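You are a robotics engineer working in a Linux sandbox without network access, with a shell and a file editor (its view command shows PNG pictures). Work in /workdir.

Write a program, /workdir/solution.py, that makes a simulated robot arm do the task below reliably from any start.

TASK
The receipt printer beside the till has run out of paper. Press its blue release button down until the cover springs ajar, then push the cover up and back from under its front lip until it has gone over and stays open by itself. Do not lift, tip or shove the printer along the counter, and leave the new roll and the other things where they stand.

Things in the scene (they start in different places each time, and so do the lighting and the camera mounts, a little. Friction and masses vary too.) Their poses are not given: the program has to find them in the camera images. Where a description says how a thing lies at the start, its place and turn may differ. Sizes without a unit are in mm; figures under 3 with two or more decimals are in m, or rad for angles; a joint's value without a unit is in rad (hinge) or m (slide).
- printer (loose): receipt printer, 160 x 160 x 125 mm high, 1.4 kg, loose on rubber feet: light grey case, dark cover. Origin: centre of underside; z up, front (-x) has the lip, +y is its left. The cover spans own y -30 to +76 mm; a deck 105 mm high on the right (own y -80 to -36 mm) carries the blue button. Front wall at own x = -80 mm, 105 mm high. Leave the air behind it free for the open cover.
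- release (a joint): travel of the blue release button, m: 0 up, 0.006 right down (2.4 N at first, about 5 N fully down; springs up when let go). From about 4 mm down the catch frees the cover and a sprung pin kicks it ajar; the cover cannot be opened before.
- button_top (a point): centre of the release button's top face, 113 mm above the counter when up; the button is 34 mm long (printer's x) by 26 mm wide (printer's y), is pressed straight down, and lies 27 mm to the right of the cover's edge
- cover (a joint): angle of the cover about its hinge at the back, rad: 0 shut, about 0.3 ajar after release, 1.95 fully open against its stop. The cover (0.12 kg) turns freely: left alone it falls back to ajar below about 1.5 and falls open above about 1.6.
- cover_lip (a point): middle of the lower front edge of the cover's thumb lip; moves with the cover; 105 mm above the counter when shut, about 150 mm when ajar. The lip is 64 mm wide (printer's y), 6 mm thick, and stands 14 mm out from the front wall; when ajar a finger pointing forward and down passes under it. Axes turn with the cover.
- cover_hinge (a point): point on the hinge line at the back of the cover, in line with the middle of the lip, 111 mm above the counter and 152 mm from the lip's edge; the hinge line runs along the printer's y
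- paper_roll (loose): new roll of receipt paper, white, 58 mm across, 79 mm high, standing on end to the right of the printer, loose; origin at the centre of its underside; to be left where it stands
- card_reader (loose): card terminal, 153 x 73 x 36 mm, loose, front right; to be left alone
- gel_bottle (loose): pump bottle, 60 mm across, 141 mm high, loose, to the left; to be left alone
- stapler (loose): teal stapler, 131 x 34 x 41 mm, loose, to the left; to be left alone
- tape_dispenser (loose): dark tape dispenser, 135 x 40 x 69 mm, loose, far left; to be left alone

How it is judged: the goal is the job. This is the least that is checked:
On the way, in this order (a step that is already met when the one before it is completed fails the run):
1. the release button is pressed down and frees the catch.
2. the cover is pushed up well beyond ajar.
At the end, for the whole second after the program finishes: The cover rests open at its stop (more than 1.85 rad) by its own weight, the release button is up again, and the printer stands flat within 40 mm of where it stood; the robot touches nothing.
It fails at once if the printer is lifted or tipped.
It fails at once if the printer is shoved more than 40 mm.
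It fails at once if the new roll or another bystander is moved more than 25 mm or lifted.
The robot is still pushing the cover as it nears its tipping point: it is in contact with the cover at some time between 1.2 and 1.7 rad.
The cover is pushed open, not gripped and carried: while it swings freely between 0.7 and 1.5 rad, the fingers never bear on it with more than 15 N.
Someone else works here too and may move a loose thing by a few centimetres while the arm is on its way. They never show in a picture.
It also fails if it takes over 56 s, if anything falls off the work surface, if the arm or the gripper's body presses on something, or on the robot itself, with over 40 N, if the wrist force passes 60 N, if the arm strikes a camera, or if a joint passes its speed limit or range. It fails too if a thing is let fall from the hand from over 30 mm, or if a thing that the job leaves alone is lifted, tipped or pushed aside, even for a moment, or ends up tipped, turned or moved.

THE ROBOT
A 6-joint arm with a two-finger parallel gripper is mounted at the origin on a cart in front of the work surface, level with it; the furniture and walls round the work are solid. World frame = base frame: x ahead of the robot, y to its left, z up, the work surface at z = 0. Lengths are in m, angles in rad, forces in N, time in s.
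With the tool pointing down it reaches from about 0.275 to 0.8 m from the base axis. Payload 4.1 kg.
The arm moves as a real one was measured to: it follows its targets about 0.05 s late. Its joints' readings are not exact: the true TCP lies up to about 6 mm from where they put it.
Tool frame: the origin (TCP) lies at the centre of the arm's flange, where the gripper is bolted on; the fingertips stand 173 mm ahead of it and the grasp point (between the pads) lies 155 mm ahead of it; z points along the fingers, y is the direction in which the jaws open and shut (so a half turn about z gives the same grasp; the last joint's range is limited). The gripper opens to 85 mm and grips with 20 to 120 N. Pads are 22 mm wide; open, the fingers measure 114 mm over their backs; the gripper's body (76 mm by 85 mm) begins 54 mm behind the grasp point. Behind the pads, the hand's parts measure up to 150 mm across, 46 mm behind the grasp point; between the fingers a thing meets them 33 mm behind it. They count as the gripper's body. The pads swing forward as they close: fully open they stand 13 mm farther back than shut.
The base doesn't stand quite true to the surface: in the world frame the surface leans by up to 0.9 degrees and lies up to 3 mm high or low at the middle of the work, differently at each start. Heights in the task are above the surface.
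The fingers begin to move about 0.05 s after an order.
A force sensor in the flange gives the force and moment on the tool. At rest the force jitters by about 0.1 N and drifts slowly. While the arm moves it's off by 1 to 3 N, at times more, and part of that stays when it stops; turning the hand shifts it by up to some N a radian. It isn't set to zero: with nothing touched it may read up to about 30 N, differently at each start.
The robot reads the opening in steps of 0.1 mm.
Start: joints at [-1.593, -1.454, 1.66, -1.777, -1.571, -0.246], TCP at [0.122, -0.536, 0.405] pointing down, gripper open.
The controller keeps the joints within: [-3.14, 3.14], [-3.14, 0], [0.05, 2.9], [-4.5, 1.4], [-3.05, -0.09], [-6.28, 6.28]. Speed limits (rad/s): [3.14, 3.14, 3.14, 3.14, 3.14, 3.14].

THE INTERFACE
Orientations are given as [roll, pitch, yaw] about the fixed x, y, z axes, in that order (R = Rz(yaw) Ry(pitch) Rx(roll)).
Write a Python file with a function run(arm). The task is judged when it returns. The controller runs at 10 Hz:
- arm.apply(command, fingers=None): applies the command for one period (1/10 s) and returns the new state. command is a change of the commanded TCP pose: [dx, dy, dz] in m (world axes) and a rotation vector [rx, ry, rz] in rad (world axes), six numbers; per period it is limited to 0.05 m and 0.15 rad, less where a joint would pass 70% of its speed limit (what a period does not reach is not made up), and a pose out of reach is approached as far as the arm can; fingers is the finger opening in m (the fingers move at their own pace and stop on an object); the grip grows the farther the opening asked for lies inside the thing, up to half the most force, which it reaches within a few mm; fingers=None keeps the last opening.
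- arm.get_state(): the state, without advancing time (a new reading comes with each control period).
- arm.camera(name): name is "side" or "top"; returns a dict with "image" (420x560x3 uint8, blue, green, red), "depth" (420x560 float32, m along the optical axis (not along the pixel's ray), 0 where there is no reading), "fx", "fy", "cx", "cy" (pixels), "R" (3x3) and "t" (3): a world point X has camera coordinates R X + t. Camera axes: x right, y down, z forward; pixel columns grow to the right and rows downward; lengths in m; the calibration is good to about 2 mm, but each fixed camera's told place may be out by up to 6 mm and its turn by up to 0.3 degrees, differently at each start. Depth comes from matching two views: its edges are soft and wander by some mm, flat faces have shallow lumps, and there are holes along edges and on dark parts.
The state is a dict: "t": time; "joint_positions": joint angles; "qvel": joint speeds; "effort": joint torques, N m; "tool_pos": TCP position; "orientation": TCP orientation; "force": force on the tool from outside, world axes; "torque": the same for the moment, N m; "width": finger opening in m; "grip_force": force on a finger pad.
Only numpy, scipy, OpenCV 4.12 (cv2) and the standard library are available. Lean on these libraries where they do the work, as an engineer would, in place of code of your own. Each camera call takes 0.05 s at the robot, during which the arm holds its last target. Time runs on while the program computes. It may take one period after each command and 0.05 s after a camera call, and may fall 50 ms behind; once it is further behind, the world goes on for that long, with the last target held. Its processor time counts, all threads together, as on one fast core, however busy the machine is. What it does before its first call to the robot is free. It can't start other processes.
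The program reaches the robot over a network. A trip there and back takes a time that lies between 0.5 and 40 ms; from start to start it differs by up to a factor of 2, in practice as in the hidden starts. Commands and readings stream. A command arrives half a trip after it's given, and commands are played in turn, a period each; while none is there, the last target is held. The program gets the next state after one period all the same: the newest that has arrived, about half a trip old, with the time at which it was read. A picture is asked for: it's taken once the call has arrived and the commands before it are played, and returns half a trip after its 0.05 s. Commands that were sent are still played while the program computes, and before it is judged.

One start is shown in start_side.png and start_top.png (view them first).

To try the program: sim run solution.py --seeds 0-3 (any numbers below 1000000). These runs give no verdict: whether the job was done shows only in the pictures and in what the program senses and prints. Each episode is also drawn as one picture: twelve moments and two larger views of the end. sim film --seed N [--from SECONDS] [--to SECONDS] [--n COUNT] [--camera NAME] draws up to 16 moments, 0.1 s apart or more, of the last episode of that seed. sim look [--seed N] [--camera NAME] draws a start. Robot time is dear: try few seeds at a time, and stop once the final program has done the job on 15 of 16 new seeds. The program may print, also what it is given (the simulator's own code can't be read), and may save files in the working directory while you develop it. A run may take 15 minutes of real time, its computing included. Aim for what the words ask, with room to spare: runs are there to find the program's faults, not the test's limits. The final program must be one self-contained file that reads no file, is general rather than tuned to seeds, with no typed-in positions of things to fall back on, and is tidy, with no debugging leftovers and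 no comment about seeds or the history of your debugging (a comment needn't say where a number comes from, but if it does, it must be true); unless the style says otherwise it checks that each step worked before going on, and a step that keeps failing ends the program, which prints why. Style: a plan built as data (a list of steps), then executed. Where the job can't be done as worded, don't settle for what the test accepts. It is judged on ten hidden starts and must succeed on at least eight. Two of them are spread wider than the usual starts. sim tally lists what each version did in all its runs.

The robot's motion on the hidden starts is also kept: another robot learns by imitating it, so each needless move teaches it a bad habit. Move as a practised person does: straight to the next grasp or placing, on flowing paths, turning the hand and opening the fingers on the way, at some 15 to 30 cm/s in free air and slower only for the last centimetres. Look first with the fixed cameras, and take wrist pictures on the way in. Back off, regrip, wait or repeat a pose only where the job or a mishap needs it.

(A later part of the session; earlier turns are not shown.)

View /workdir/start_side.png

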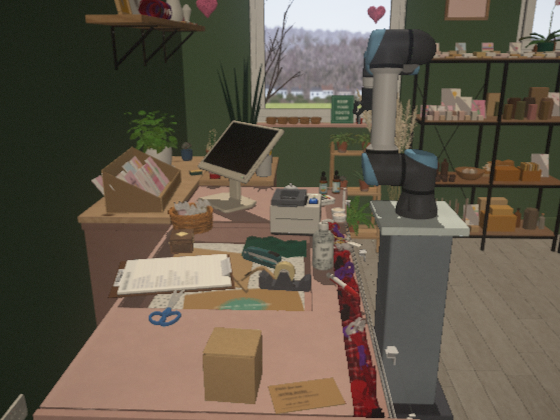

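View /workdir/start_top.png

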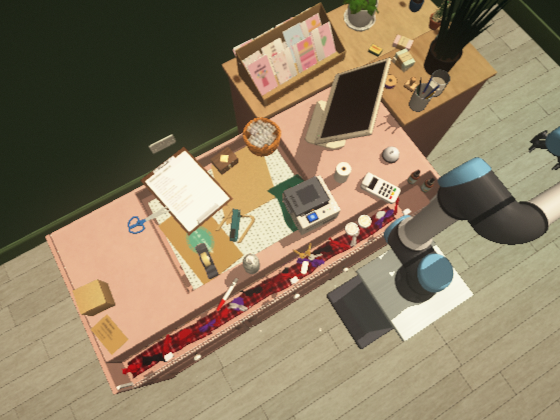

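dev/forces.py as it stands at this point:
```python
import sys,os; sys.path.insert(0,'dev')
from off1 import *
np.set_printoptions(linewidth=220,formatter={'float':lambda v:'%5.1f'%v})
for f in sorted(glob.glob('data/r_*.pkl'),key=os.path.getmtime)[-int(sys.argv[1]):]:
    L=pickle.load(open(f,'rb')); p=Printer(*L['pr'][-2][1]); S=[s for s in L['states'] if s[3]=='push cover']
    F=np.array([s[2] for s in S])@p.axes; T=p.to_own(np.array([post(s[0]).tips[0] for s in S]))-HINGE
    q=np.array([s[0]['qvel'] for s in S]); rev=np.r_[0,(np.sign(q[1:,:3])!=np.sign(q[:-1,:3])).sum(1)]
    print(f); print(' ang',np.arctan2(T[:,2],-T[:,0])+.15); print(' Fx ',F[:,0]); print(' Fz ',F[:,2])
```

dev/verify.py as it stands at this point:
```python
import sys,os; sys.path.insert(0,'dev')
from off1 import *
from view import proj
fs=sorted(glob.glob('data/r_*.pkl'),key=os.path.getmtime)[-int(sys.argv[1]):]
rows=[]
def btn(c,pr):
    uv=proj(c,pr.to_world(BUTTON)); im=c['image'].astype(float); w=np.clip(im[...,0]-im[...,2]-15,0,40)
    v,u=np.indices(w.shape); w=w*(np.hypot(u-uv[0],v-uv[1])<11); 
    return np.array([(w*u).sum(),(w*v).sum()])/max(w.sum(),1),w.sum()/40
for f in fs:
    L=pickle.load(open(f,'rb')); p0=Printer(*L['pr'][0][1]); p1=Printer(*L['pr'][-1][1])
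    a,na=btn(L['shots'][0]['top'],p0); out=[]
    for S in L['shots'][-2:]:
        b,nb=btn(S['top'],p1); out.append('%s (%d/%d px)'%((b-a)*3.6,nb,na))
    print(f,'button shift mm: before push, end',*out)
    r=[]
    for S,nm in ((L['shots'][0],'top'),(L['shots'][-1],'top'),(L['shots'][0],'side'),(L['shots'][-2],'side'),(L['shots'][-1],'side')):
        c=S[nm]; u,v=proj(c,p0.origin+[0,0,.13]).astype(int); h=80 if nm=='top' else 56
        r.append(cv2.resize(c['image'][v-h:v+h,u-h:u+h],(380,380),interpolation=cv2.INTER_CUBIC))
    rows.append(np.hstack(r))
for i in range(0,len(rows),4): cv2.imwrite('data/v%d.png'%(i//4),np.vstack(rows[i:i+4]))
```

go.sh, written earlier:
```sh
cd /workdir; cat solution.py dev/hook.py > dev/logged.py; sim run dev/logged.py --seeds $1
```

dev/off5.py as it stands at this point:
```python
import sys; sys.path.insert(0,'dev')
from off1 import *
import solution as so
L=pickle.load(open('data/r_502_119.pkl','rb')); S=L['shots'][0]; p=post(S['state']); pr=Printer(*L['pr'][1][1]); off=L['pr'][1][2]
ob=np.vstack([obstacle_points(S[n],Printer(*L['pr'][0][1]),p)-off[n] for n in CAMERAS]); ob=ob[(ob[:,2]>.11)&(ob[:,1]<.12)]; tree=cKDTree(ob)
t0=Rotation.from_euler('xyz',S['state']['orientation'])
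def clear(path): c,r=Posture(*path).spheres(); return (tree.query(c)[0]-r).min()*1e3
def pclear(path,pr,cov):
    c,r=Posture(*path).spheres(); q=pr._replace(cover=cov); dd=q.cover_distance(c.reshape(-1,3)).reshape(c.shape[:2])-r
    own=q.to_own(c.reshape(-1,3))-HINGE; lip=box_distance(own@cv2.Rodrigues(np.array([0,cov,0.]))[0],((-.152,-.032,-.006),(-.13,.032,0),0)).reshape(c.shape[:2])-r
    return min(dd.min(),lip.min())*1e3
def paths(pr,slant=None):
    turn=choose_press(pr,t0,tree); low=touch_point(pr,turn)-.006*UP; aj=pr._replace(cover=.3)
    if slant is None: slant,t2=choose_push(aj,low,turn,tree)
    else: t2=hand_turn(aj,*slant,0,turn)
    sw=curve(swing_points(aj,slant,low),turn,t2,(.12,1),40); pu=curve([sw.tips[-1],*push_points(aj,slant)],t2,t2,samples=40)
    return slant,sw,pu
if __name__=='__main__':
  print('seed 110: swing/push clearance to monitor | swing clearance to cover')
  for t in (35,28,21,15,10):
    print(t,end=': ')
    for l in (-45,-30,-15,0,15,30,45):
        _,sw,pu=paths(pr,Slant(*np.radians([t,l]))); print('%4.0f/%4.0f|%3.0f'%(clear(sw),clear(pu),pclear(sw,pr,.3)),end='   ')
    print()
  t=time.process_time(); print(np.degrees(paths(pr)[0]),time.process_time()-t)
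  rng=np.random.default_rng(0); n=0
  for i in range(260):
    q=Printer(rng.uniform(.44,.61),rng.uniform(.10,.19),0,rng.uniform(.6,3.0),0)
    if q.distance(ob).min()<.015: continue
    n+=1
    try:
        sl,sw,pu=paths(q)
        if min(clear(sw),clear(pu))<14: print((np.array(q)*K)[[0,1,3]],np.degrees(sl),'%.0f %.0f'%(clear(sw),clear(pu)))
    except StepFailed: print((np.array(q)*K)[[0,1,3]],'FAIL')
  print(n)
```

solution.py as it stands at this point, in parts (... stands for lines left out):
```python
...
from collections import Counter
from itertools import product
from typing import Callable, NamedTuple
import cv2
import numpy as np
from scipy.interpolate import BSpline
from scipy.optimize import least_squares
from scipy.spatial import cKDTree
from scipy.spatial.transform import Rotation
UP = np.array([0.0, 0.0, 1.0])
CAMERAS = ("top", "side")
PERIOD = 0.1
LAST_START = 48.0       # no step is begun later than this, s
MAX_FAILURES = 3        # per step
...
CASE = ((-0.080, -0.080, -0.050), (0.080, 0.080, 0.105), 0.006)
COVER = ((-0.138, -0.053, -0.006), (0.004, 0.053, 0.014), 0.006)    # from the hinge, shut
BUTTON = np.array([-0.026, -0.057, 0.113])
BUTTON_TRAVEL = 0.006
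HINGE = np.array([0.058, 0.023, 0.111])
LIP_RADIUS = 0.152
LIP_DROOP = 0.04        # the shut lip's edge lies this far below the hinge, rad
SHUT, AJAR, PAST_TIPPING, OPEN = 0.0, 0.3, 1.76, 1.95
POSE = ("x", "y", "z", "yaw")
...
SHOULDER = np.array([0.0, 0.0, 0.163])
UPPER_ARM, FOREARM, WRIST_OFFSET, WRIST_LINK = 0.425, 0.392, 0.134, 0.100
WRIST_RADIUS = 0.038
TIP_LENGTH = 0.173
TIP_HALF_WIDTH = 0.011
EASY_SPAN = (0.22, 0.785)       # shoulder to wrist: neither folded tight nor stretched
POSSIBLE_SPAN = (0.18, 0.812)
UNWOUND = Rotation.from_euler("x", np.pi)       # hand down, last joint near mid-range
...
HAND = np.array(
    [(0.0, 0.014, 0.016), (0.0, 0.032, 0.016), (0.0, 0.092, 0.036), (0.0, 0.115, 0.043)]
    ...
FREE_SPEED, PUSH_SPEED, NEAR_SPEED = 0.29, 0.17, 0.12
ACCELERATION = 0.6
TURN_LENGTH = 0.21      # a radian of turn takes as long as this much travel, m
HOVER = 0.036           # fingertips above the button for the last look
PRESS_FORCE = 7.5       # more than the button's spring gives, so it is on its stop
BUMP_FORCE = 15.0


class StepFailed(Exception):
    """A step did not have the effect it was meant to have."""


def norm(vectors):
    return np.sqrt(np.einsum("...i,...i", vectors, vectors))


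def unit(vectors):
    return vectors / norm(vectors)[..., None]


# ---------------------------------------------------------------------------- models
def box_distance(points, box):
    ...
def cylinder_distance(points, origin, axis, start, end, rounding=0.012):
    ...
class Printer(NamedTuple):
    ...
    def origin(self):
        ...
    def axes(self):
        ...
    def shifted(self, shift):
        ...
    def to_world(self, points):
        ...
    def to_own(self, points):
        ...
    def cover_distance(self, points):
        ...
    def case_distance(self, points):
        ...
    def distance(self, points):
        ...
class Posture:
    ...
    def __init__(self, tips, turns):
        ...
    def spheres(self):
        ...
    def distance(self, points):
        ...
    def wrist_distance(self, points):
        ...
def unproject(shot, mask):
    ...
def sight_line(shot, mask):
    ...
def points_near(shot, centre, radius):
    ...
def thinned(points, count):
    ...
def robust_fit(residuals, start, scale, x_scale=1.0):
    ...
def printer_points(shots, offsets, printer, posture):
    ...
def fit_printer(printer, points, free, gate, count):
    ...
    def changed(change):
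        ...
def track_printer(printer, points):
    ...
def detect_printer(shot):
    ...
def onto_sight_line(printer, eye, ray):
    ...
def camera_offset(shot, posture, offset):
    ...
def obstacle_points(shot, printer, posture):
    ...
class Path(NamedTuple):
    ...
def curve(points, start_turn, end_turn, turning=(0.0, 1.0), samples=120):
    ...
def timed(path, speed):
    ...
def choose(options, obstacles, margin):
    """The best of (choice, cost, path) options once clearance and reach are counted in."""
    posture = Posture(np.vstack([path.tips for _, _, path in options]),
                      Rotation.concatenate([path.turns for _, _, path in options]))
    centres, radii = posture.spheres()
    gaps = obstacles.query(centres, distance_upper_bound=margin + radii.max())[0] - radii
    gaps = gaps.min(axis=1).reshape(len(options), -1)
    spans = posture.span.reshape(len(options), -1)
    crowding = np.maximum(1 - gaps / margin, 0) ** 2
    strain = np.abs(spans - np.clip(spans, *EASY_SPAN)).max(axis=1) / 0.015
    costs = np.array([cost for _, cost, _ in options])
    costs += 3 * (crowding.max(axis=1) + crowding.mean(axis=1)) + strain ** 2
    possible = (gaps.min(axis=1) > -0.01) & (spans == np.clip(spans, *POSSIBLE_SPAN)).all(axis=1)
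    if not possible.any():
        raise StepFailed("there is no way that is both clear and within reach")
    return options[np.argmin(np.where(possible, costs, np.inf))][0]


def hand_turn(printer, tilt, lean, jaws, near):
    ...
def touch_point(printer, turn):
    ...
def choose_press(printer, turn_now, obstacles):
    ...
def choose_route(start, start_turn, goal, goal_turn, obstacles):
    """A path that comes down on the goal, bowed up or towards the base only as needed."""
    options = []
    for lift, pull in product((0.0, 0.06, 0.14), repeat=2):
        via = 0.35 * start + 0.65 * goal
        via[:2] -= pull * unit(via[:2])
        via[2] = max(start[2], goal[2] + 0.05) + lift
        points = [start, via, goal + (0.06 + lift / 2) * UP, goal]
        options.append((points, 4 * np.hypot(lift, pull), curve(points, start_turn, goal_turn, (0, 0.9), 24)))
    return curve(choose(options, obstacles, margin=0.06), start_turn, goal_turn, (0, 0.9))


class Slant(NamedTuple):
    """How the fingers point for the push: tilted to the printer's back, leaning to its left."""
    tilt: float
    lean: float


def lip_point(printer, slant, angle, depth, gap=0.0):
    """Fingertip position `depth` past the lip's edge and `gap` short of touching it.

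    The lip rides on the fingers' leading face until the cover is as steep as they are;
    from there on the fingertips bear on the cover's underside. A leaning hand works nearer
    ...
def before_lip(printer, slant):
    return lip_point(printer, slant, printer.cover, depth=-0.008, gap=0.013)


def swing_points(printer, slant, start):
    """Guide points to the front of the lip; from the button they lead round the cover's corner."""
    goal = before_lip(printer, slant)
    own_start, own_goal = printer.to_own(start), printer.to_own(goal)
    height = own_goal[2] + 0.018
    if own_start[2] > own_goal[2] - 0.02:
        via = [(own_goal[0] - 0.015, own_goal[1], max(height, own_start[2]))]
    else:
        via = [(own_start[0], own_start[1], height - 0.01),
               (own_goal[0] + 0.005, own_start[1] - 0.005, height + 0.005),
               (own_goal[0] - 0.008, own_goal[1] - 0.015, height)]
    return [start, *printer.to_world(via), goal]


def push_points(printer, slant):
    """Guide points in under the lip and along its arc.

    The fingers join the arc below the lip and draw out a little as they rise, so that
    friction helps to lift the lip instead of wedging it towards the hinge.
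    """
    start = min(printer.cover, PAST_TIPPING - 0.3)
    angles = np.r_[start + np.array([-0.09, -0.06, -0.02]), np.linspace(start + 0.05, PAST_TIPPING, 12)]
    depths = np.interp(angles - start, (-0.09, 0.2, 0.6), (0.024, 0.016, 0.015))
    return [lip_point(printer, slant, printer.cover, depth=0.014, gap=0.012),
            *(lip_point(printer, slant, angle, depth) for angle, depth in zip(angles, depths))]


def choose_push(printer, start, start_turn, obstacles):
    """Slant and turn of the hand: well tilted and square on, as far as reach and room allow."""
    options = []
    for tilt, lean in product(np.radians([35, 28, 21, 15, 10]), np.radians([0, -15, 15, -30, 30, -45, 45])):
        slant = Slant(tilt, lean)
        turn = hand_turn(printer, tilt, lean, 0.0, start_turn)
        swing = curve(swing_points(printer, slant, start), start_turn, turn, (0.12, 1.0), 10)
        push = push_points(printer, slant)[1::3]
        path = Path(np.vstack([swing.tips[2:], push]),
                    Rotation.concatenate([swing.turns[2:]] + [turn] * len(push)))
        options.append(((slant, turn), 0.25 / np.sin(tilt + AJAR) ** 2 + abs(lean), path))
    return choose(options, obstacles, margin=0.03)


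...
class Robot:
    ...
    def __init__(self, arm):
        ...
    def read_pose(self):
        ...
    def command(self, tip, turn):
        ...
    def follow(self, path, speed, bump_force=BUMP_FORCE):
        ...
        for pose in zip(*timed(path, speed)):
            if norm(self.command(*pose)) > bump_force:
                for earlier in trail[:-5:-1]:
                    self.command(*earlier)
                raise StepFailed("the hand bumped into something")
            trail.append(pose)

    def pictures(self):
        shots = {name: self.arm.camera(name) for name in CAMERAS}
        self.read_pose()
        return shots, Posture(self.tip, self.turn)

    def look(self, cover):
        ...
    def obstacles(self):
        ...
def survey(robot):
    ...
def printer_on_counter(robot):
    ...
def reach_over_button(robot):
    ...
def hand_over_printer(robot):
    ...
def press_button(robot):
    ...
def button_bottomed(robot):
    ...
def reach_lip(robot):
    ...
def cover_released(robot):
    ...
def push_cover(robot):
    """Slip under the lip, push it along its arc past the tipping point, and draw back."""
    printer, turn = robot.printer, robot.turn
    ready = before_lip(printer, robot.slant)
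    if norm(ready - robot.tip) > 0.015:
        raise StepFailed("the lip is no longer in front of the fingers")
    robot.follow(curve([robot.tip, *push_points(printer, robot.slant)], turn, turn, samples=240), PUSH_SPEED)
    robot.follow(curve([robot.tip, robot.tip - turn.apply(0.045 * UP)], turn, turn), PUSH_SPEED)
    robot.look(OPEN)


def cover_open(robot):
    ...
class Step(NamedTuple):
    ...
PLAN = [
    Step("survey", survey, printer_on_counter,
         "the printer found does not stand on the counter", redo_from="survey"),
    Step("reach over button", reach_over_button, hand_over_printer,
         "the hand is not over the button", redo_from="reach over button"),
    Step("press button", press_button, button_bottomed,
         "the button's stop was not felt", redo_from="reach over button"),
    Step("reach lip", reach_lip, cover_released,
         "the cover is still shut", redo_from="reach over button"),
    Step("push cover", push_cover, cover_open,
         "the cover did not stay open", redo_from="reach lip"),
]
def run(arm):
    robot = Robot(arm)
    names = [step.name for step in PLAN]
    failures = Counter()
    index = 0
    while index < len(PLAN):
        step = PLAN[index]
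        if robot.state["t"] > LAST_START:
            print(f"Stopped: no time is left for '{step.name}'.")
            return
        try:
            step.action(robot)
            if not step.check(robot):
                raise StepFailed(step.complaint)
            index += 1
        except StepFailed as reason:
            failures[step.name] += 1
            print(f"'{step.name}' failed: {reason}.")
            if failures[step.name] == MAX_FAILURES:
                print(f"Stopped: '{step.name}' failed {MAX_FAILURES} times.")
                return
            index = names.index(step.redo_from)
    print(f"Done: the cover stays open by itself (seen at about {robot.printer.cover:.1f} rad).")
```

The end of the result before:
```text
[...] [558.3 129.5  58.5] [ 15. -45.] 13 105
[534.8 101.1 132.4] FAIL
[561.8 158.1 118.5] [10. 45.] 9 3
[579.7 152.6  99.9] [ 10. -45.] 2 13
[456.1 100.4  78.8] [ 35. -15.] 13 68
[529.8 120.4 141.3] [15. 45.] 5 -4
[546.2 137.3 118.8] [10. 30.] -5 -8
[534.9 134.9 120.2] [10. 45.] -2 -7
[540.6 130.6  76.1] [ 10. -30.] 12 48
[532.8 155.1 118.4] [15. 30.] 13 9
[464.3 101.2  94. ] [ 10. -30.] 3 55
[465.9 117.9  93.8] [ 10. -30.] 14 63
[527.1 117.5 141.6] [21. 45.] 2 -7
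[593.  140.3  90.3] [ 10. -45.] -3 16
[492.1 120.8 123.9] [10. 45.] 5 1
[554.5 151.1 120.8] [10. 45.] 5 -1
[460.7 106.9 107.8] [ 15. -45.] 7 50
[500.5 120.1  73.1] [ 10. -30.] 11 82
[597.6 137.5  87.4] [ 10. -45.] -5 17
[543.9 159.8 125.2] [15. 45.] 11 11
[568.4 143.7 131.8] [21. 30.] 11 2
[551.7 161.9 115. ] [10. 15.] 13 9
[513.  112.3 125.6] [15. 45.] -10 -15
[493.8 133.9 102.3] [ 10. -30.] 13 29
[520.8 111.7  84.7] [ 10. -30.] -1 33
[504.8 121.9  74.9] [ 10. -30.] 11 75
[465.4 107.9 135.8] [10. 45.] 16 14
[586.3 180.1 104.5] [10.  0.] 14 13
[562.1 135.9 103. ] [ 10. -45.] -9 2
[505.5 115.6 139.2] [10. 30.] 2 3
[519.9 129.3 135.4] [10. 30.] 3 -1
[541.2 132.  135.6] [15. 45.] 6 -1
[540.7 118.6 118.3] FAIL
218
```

```bash
cd /workdir; cat > dev/off6.py <<'E'
import sys; sys.path.insert(0,'dev')
from off5 import *
im=np.zeros((800,1800,3),'u1')
obs=[obstacle_points(S[n],Printer(*L['pr'][0][1]),p)-off[n] for n in CAMERAS]
def px(P,k):
    a,b=((0,2),(1,2),(0,1))[k]; return np.stack([k*600+(P[...,a]+(.28 if a==0 else .15))*2000,760-(P[...,b]+(.16 if b==1 else 0))*2000],-1).astype(int)
for o,col in zip(obs,((0,255,0),(0,128,255))):
    o=pr.to_own(o); o=o[(o[:,0]>-.2)&(abs(o[:,1])<.15)&(o[:,0]<0)]
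    for k in range(3):
        for q in px(o,k): cv2.circle(im,tuple(map(int,q)),2,col,-1)
_,sw,pu=paths(pr,Slant(*np.radians([10,30]))); c,r=Posture(*pu).spheres(); g=tree.query(c)[0]-r; i,j=np.unravel_index(g.argmin(),g.shape); print(i,j,g.min(1)*1e3,g[i]*1e3, pr.to_own(ob[tree.query(c[i,j])[1]])*1e3)
for k in range(3):
    for q,rr in zip(px(pr.to_own(c[i]),k)[:14],r): cv2.circle(im,tuple(map(int,q)),int(rr*2000),(255,255,255))
    cv2.polylines(im,[px(pr.to_own(np.vstack([sw.tips,pu.tips])),k).astype('i4')],False,(255,128,0))
    B=px(np.array([[-.08,-.08,0],[.0,.08,.105]]),k); cv2.rectangle(im,tuple(map(int,B[0])),tuple(map(int,B[1])),(128,128,128))
cv2.imwrite('data/s.png',im)
E
python3 dev/off6.py
```

View /workdir/data/s.png

```text
3 4 [  1.6   1.4  -0.4  -1.1  -0.1   0.7   1.7   3.1   5.    7.6  11.1  12.9  15.   18.9  24.1  30.   33.8  37.1  41.1  45.9  51.3  57.2  63.4  69.8  76.4  83.2  89.5  95.5
 101.6 107.8 113.3 118.9 124.8 130.8 136.8 143.  149.8 157.6 167.9 182.7] [ 18.9   8.    7.   19.8  -1.1  20.8  40.3   5.    2.1  13.1  48.6  75.7 104.  132.8 162.  191.4 159.5 157.9  88.2 109.  132.5 299.5 248.9 200.6 156.1 118.3  92.8  82.6] [-123.4  -18.6  152.4]
```

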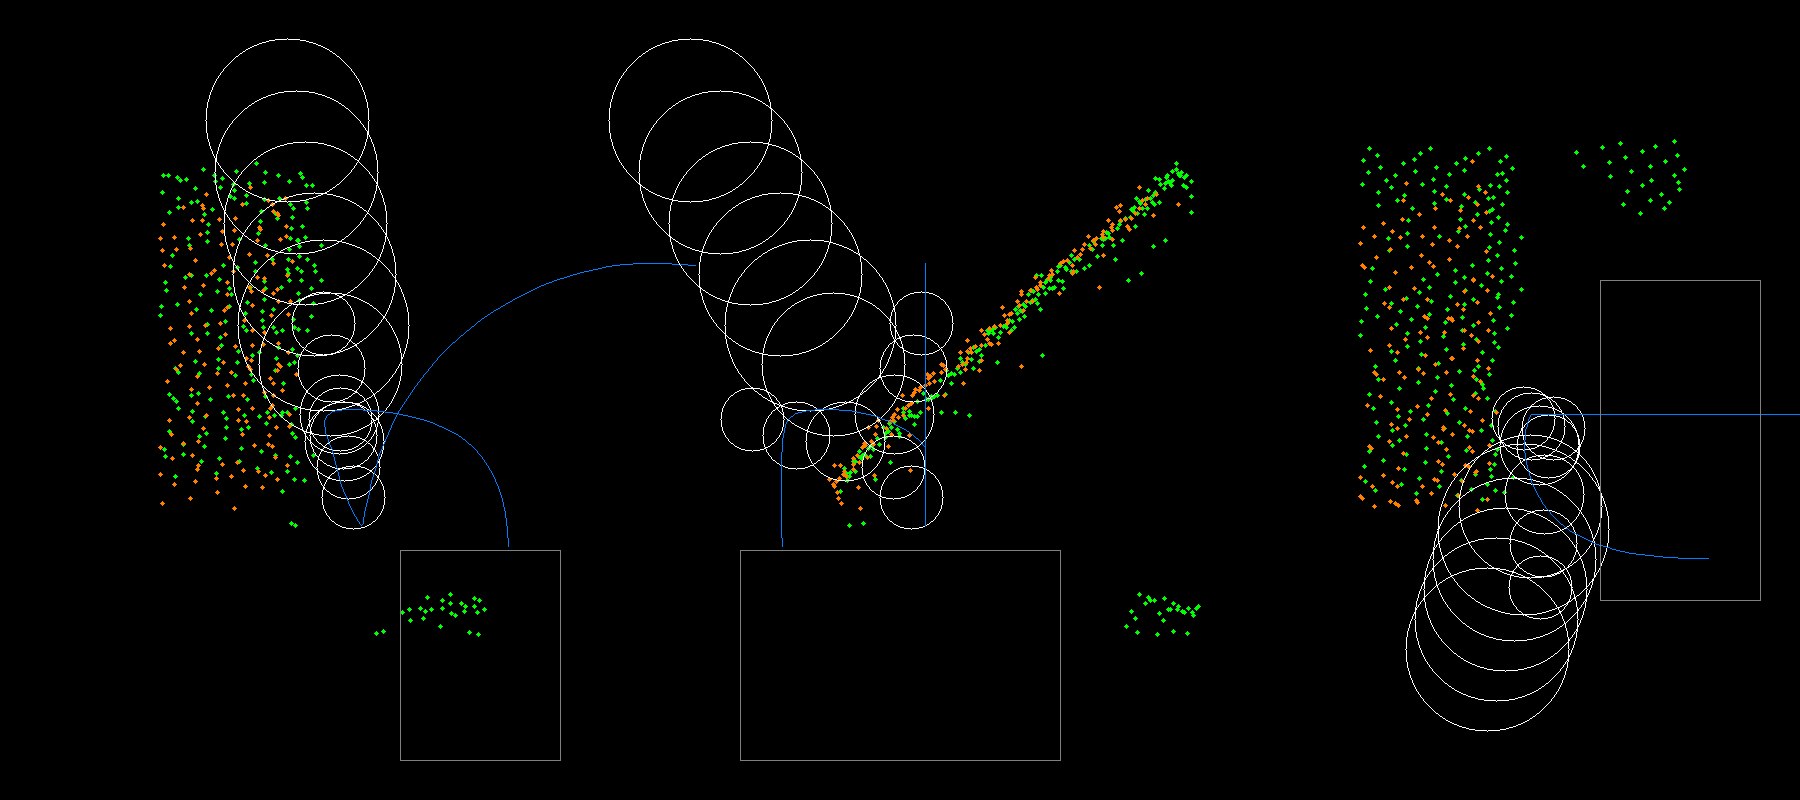

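```bash
cd /workdir; python3 - <<'E'
s=open('solution.py').read()
def rep(a,b):
    global s
    assert s.count(a)==1,a
    s=s.replace(a,b)
rep('''    lean: float

''','''    lean: float

    @property
    def gap(self):
        """Stand-off while passing the lip; an upright hand is short of room or reach."""
        return np.interp(self.tilt, np.radians([5, 25]), (0.007, 0.013))

''')
rep("depth=-0.008, gap=0.013)","depth=-0.008, gap=slant.gap)")
rep("depth=0.014, gap=0.012)","depth=0.014, gap=slant.gap)")
rep("np.radians([35, 28, 21, 15, 10])","np.radians([35, 28, 21, 15, 10, 6])")
rep("(own_goal[0] - 0.008, own_goal[1] - 0.015, height)","(own_goal[0] - 0.014 * np.sin(slant.tilt), own_goal[1] - 0.015, height)")
rep("gaps.min(axis=1) > -0.01)","gaps.min(axis=1) > -0.008)")
rep('''    def pictures(self):''','''    def draw_back(self):
        """Withdraw a few centimetres along the fingers."""
        for pose in zip(*timed(curve([self.tip, self.tip - self.turn.apply(0.045 * UP)],
                                     self.turn, self.turn), PUSH_SPEED)):
            self.command(*pose)

    def pictures(self):''')
rep('''    robot.follow(curve([robot.tip, robot.tip - turn.apply(0.045 * UP)], turn, turn), PUSH_SPEED)
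''','''    robot.draw_back()
''')
rep('''        for pose in zip(*timed(curve([self.tip, self.tip - self.turn.apply(0.045 * UP)],
                                     self.turn, self.turn), PUSH_SPEED)):
''','''        path = curve([self.tip, self.tip - self.turn.apply(0.045 * UP)], self.turn, self.turn)
        for pose in zip(*timed(path, PUSH_SPEED)):
''')
rep('''class StepFailed(Exception):
    """A step did not have the effect it was meant to have."""
''','''class StepFailed(Exception):
    """A step did not have the effect it was meant to have."""


class NoWay(StepFailed):
    """No motion is both clear and within reach, so trying again would not help."""
''')
rep('raise StepFailed("there is no way that','raise NoWay("there is no way that')
rep('''            if failures[step.name] == MAX_FAILURES:
                print(f"Stopped: '{step.name}' failed {MAX_FAILURES} times.")
                return
''','''            if isinstance(reason, NoWay) or failures[step.name] == MAX_FAILURES:
                print(f"Stopped: giving up on '{step.name}'.")
                if robot.pressed_with:
                    robot.draw_back()
                return
''')
open('solution.py','w').write(s)
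E
export OMP_NUM_THREADS=1; sed -i 's/for t in (35,28,21,15,10):/for t in (35,28,21,15,10,6):/; s/<14:/<3:/' dev/off5.py; python3 dev/off5.py
python3 - <<'E'
import sys; sys.path.insert(0,'dev')
from off5 import *
print('knuckles+body vs cover (at its carried angle) / whole hand vs case, mm')
q=Printer(.5,.3,0,0,.3)
for t in (35,21,10,6):
    print(t,end=': ')
    for l in (0,15,30,45):
        sl=Slant(*np.radians([t,l])); tn=hand_turn(q,*sl,0,UNWOUND); w=[];k=[]
        for a in np.r_[.24,.27,np.linspace(.3,1.76,25)]:
            d=np.interp(a-.3,(-.09,.2,.6),(.024,.016,.015)); P=Posture(lip_point(q,sl,a,d),tn); c,r=P.spheres(); c=c[0]; z=q._replace(cover=max(a,.3))
            lip=box_distance((z.to_own(c)-HINGE)@cv2.Rodrigues(np.array([0,z.cover,0.]))[0],((-.152,-.032,-.006),(-.13,.032,0),0))
            w.append((np.minimum(z.cover_distance(c),lip)-r)[2:].min()); k.append((z.case_distance(c)-r).min())
        print('%4.0f/%3.0f'%(min(w)*1e3,min(k)*1e3),end='  ')
    print()
E
```

```text
seed 110: swing/push clearance to monitor | swing clearance to cover
35:  -40/ -32|  8    -40/ -40|  9    -36/ -41| 10    -18/ -33| 10    -17/ -21| 11    -11/ -18| 11     -8/ -13| 11   
28:  -40/ -32| 10    -42/ -40| 11    -30/ -42| 11    -18/ -32| 11    -16/ -17| 11     -9/ -12| 11     -6/  -9| 11   
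21:  -42/ -28| 11    -39/ -40| 11    -27/ -41| 11    -17/ -24| 11    -10/ -15| 11     -3/  -9| 11     -2/  -6| 11   
15:  -40/ -35| 11    -41/ -41| 11    -22/ -38| 11    -12/ -18| 11     -3/ -11| 11      3/  -3| 11      2/  -3| 11   
10:  -39/ -32| 11    -34/ -40| 11    -16/ -34| 11    -11/ -14| 11      2/  -7| 11      6/  -1| 11      6/   0| 11   
6:  -35/ -26| 10    -33/ -34| 11    -12/ -29| 11    -10/ -10| 10      6/  -4| 11      9/   1| 11      9/   2| 10   
[10. 30.] 0.06448799199999988
[538.7 126.9 126.8] [10. 30.] -5 -12
[550.9 124.6 131. ] [21. 45.] -2 -13
[538.3 117.5 106.7] FAIL
[537.1 100.6 140.6] FAIL
[554.5 128.6 132.1] [15. 45.] 6 -7
[568.  139.5 115.3] [10. 45.] -4 -13
[534.8 101.1 132.4] FAIL
[529.8 120.4 141.3] [21. 45.] 3 -6
[546.2 137.3 118.8] [10. 30.] 0 -7
[534.9 134.9 120.2] [ 6. 45.] 6 -5
[527.1 117.5 141.6] [21. 45.] 1 -7
[554.5 151.1 120.8] [10. 45.] 7 1
[597.6 137.5  87.4] [ 10. -45.] 1 20
[568.4 143.7 131.8] [21. 30.] 11 2
[513.  112.3 125.6] [ 6. 30.] -3 -6
[519.9 129.3 135.4] [ 6. 45.] 9 1
[541.2 132.  135.6] [15. 45.] 8 -0
[540.7 118.6 118.3] FAIL
218
knuckles+body vs cover (at its carried angle) / whole hand vs case, mm
35:   11/ 13     8/ 14     9/ 14    12/ 13  
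21:    8/ 16     5/ 17     7/ 17     9/ 16  
10:    5/ 19     2/ 20     6/ 20     7/ 19  
6:    4/ 20     1/ 21     5/ 21     6/ 20
```

```bash
cd /workdir; python3 - <<'E'
s=open('solution.py').read()
a="        push = push_points(printer, slant)[1::3]\n"
assert a in s
s=s.replace(a,"        dive, *arc = push_points(printer, slant)\n        push = [dive, *arc[::3]]\n")
open('solution.py','w').write(s)
E
bash dev/go.sh 110 | cut -c1-170
for c in "6 45 1" "10 -45 3" "6 0 13"; do set -- $c; cat solution.py dev/hook.py > dev/forced.py; cat >> dev/forced.py <<E

def choose_push(printer,start,start_turn,obstacles):
    s=Slant(*np.radians([$1,$2])); return s,hand_turn(printer,*s,0.,start_turn)
E
sim run dev/forced.py --seeds $3 | cut -c1-170; done; python3 dev/forces.py 4; python3 dev/verify.py 4
```

View /workdir/data/v0.png

```text
seed 110: stopped at 7.95 s: the arm or the gripper's body pressed on something with over 40 N (gripper body on till_screen_c4) (7.95 s)
  peaks (forces smoothed over 0.04 s; joint_speed as a share of its limit): {'wrist_N': 42.42, 'joint_speed': 0.43}
  printed:
    survey [502.8 119.1   1.7 133.6   0. ]
    reach over button t=3.9 maxF 4.7 d [-7.7 -7.  -4.8  0.8] cover 0.00 off [-8.2 -0.4  3.5] [-2.4 -0.4 16.2] 
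    press button      t=5.5 maxF 11.8 tip [-26.  -59.  108.2] axis [ 0. -0.] [ 0.5 -0.  -0.   2.8  3.2  4.   4.2  4.2  4.6  4.8 10.8]
    reach lip         t=7.5 maxF 15.7 d [ 0.9 -0.2  2.5 -0.4] cover 0.29 off [-8.8 -0.4  2. ] [-1.4 -1.6 15. ] [10. 30.]
    push cover        t=7.9 maxF 13.7 d [0. 0. 0. 0.] cover 0.29 off [-8.8 -0.4  2. ] [-1.4 -1.6 15. ] 
seed 110 drawn, picture: /workdir/pics/film_49_110.png
1 run
seed 1: ran (12.52 s, 0.06 s of it while the program computed)
  peaks (forces smoothed over 0.04 s; joint_speed as a share of its limit): {'wrist_N': 12.62, 'joint_speed': 0.44}
  printed:
    survey [ 506.1  316.5   -3.4 -116.6    0. ]
    reach over button t=4.2 maxF 4.2 d [6.7 5.  2.4 0.2] cover 0.00 off [-2.1  7.3 -1.5] [-3.6 -0.8  1.5] 
    press button      t=6.0 maxF 13.0 tip [-26.  -59.  105.4] axis [ 0. -0.] [ 0.4  3.1  3.8  3.8  4.4  4.6  4.8  4.7  4.9  5.2 11.5]
    reach lip         t=8.1 maxF 6.7 d [ 0.3 -0.   0.3  0.5] cover 0.26 off [-3.1  8.7 -0.7] [-2.2 -0.9  1. ] [ 6. 45.]
    push cover        t=11.2 maxF 5.9 d [-0.2  0.6 -0.8 -0.6] cover 1.86 off [-2.7  6.9 -2.7] [-2.  -0.   3.2] 
    Done: the cover stays open by itself (seen at about 1.9 rad).
seed 1 drawn, picture: /workdir/pics/film_50_1.png
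1 run
seed 3: ran (12.15 s, 0.2 s of it while the program computed)
  peaks (forces smoothed over 0.04 s; joint_speed as a share of its limit): {'wrist_N': 10.16, 'joint_speed': 0.54}
  printed:
    survey [ 516.5  252.9   -1.1 -138.6    0. ]
    reach over button t=4.2 maxF 2.8 d [-0.1 -4.5 -2.1  0.4] cover 0.00 off [ 2.  -3.4  4.1] [-3.4 -1.5  9.1] 
    press button      t=5.8 maxF 9.8 tip [-26.  -59.  105.3] axis [ 0. -0.] [-0.6 -0.4 -0.2  1.7  2.7  3.4  3.6  3.7  4.2  4.9  9.3]
    reach lip         t=7.8 maxF 3.9 d [-0.3  0.3  1.3 -0.2] cover 0.28 off [ 1.5 -4.   1.6] [-3.2 -0.6  6.1] [ 10. -45.]
    push cover        t=10.8 maxF 2.4 d [ 0.7  1.1 -1.9 -0.4] cover 1.88 off [ 2.7 -2.6  2.5] [-6.2  0.1  8. ] 
    Done: the cover stays open by itself (seen at about 1.9 rad).
seed 3 drawn, picture: /workdir/pics/film_51_3.png
1 run
seed 13: ran (12.17 s, 0.06 s of it while the program computed)
  peaks (forces smoothed over 0.04 s; joint_speed as a share of its limit): {'wrist_N': 9.9, 'joint_speed': 0.47}
  printed:
    survey [ 466.8  296.5    2.6 -170.3    0. ]
    reach over button t=4.2 maxF 3.2 d [ 4.8  1.  -5.7  0.3] cover 0.00 off [4.8 2.  4.4] [-2.1 -2.5  4.1] 
    press button      t=5.8 maxF 9.0 tip [-26. -59. 108.] axis [ 0. -0.] [-0.2 -0.   3.1  3.6  4.   4.2  4.1  4.3  4.6  4.7  8.5]
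    reach lip         t=7.7 maxF 5.3 d [-0.1 -0.5  2.1  0.3] cover 0.27 off [4.5 0.9 4.3] [-1.2 -2.3  2.3] [6. 0.]
    push cover        t=10.8 maxF 9.0 d [ 1.3 -0.6 -0.2 -1. ] cover 1.95 off [2.8 0.2 3.3] [-0.6 -1.5  2.7] 
    Done: the cover stays open by itself (seen at about 1.9 rad).
seed 13 drawn, picture: /workdir/pics/film_52_13.png
1 run
data/r_502_119.pkl
 ang [  0.4   0.4   0.3   0.2]
 Fx  [  0.4  -2.3  -8.3  -7.1]
 Fz  [  1.7  -0.1  -9.6   5.3]
data/r_506_316.pkl
 ang [  0.4   0.4   0.3   0.3   0.2   0.2   0.2   0.2   0.3   0.4   0.5   0.6   0.8   0.9   1.0   1.1   1.2   1.3   1.4   1.5   1.7   1.7   1.8   1.8   1.8   1.8   1.8   1.8   1.8]
 Fx  [ -0.6  -0.3  -0.3  -0.1  -0.8   0.2  -0.0   0.8   0.2  -0.7  -2.1  -4.0  -5.6  -4.1  -1.8  -1.7  -0.6  -0.6  -0.9  -0.7   0.2  -0.0   0.0  -0.3  -0.2   0.6  -0.3  -0.4   0.2]
 Fz  [ -0.4   0.6   1.0  -0.6  -1.2  -0.7  -0.9  -2.4  -2.5  -0.9   0.5   0.3   1.3   2.4   0.7   0.9   1.2  -0.4   0.0   0.5   0.7  -0.3  -0.4  -0.7  -1.6   0.0  -1.2  -0.1  -0.6]
data/r_516_252.pkl
 ang [  0.4   0.4   0.3   0.2   0.2   0.2   0.2   0.3   0.4   0.5   0.6   0.7   0.8   0.9   1.1   1.2   1.3   1.4   1.5   1.6   1.7   1.8   1.8   1.8   1.8   1.8   1.8   1.7]
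 Fx  [ -0.1  -0.2  -0.3  -0.1  -0.4   0.0  -0.5  -1.1  -0.8  -0.6  -1.1  -1.9  -1.3  -0.8  -0.6   0.2  -0.2  -0.0  -1.5  -0.1  -0.3  -0.5  -0.1   0.2   0.3   0.8  -0.2   0.4]
 Fz  [  0.8   1.0   1.1  -0.2   0.0  -0.5  -1.2  -0.2  -1.8  -1.2  -0.7  -1.5  -0.8   0.0   0.0   0.7   0.6   0.2   0.6   0.5   0.4  -0.6  -0.4  -0.8  -1.1  -0.9  -0.0  -1.1]
data/r_466_296.pkl
 ang [  0.4   0.4   0.3   0.2   0.2   0.1   0.2   0.2   0.3   0.4   0.5   0.6   0.7   0.8   0.9   1.1   1.2   1.3   1.4   1.5   1.6   1.7   1.8   1.8   1.8   1.8   1.8   1.8   1.7]
 Fx  [ -0.3  -0.0   0.1  -0.4   0.1  -0.1  -1.1  -0.2  -1.7  -1.1  -1.6  -3.0  -6.3  -6.7  -2.3  -0.3  -1.2  -0.6  -0.1  -0.3  -0.5   0.4   0.4  -0.3  -0.5   0.8   0.0   1.0  -0.1]
 Fz  [  0.2   0.6   1.0  -0.4  -1.1  -1.2  -1.1  -1.8  -0.5  -0.5  -0.6  -0.5   2.3   5.3   0.1  -0.4   0.8  -0.3   0.1   0.7   0.1  -0.0  -0.5  -1.1  -1.2  -0.4  -0.8   0.7  -0.5]
data/r_502_119.pkl button shift mm: before push, end [1.  5.9] (34/63 px) [-0. -0.] (63/63 px)
data/r_506_316.pkl button shift mm: before push, end [-13.2  -4.4] (12/69 px) [-0. -0.] (69/69 px)
data/r_516_252.pkl button shift mm: before push, end [-0.  0.] (70/70 px) [-0. -0.] (70/70 px)
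data/r_466_296.pkl button shift mm: before push, end [-0.  0.] (70/69 px) [-0.1  0. ] (69/69 px)
```

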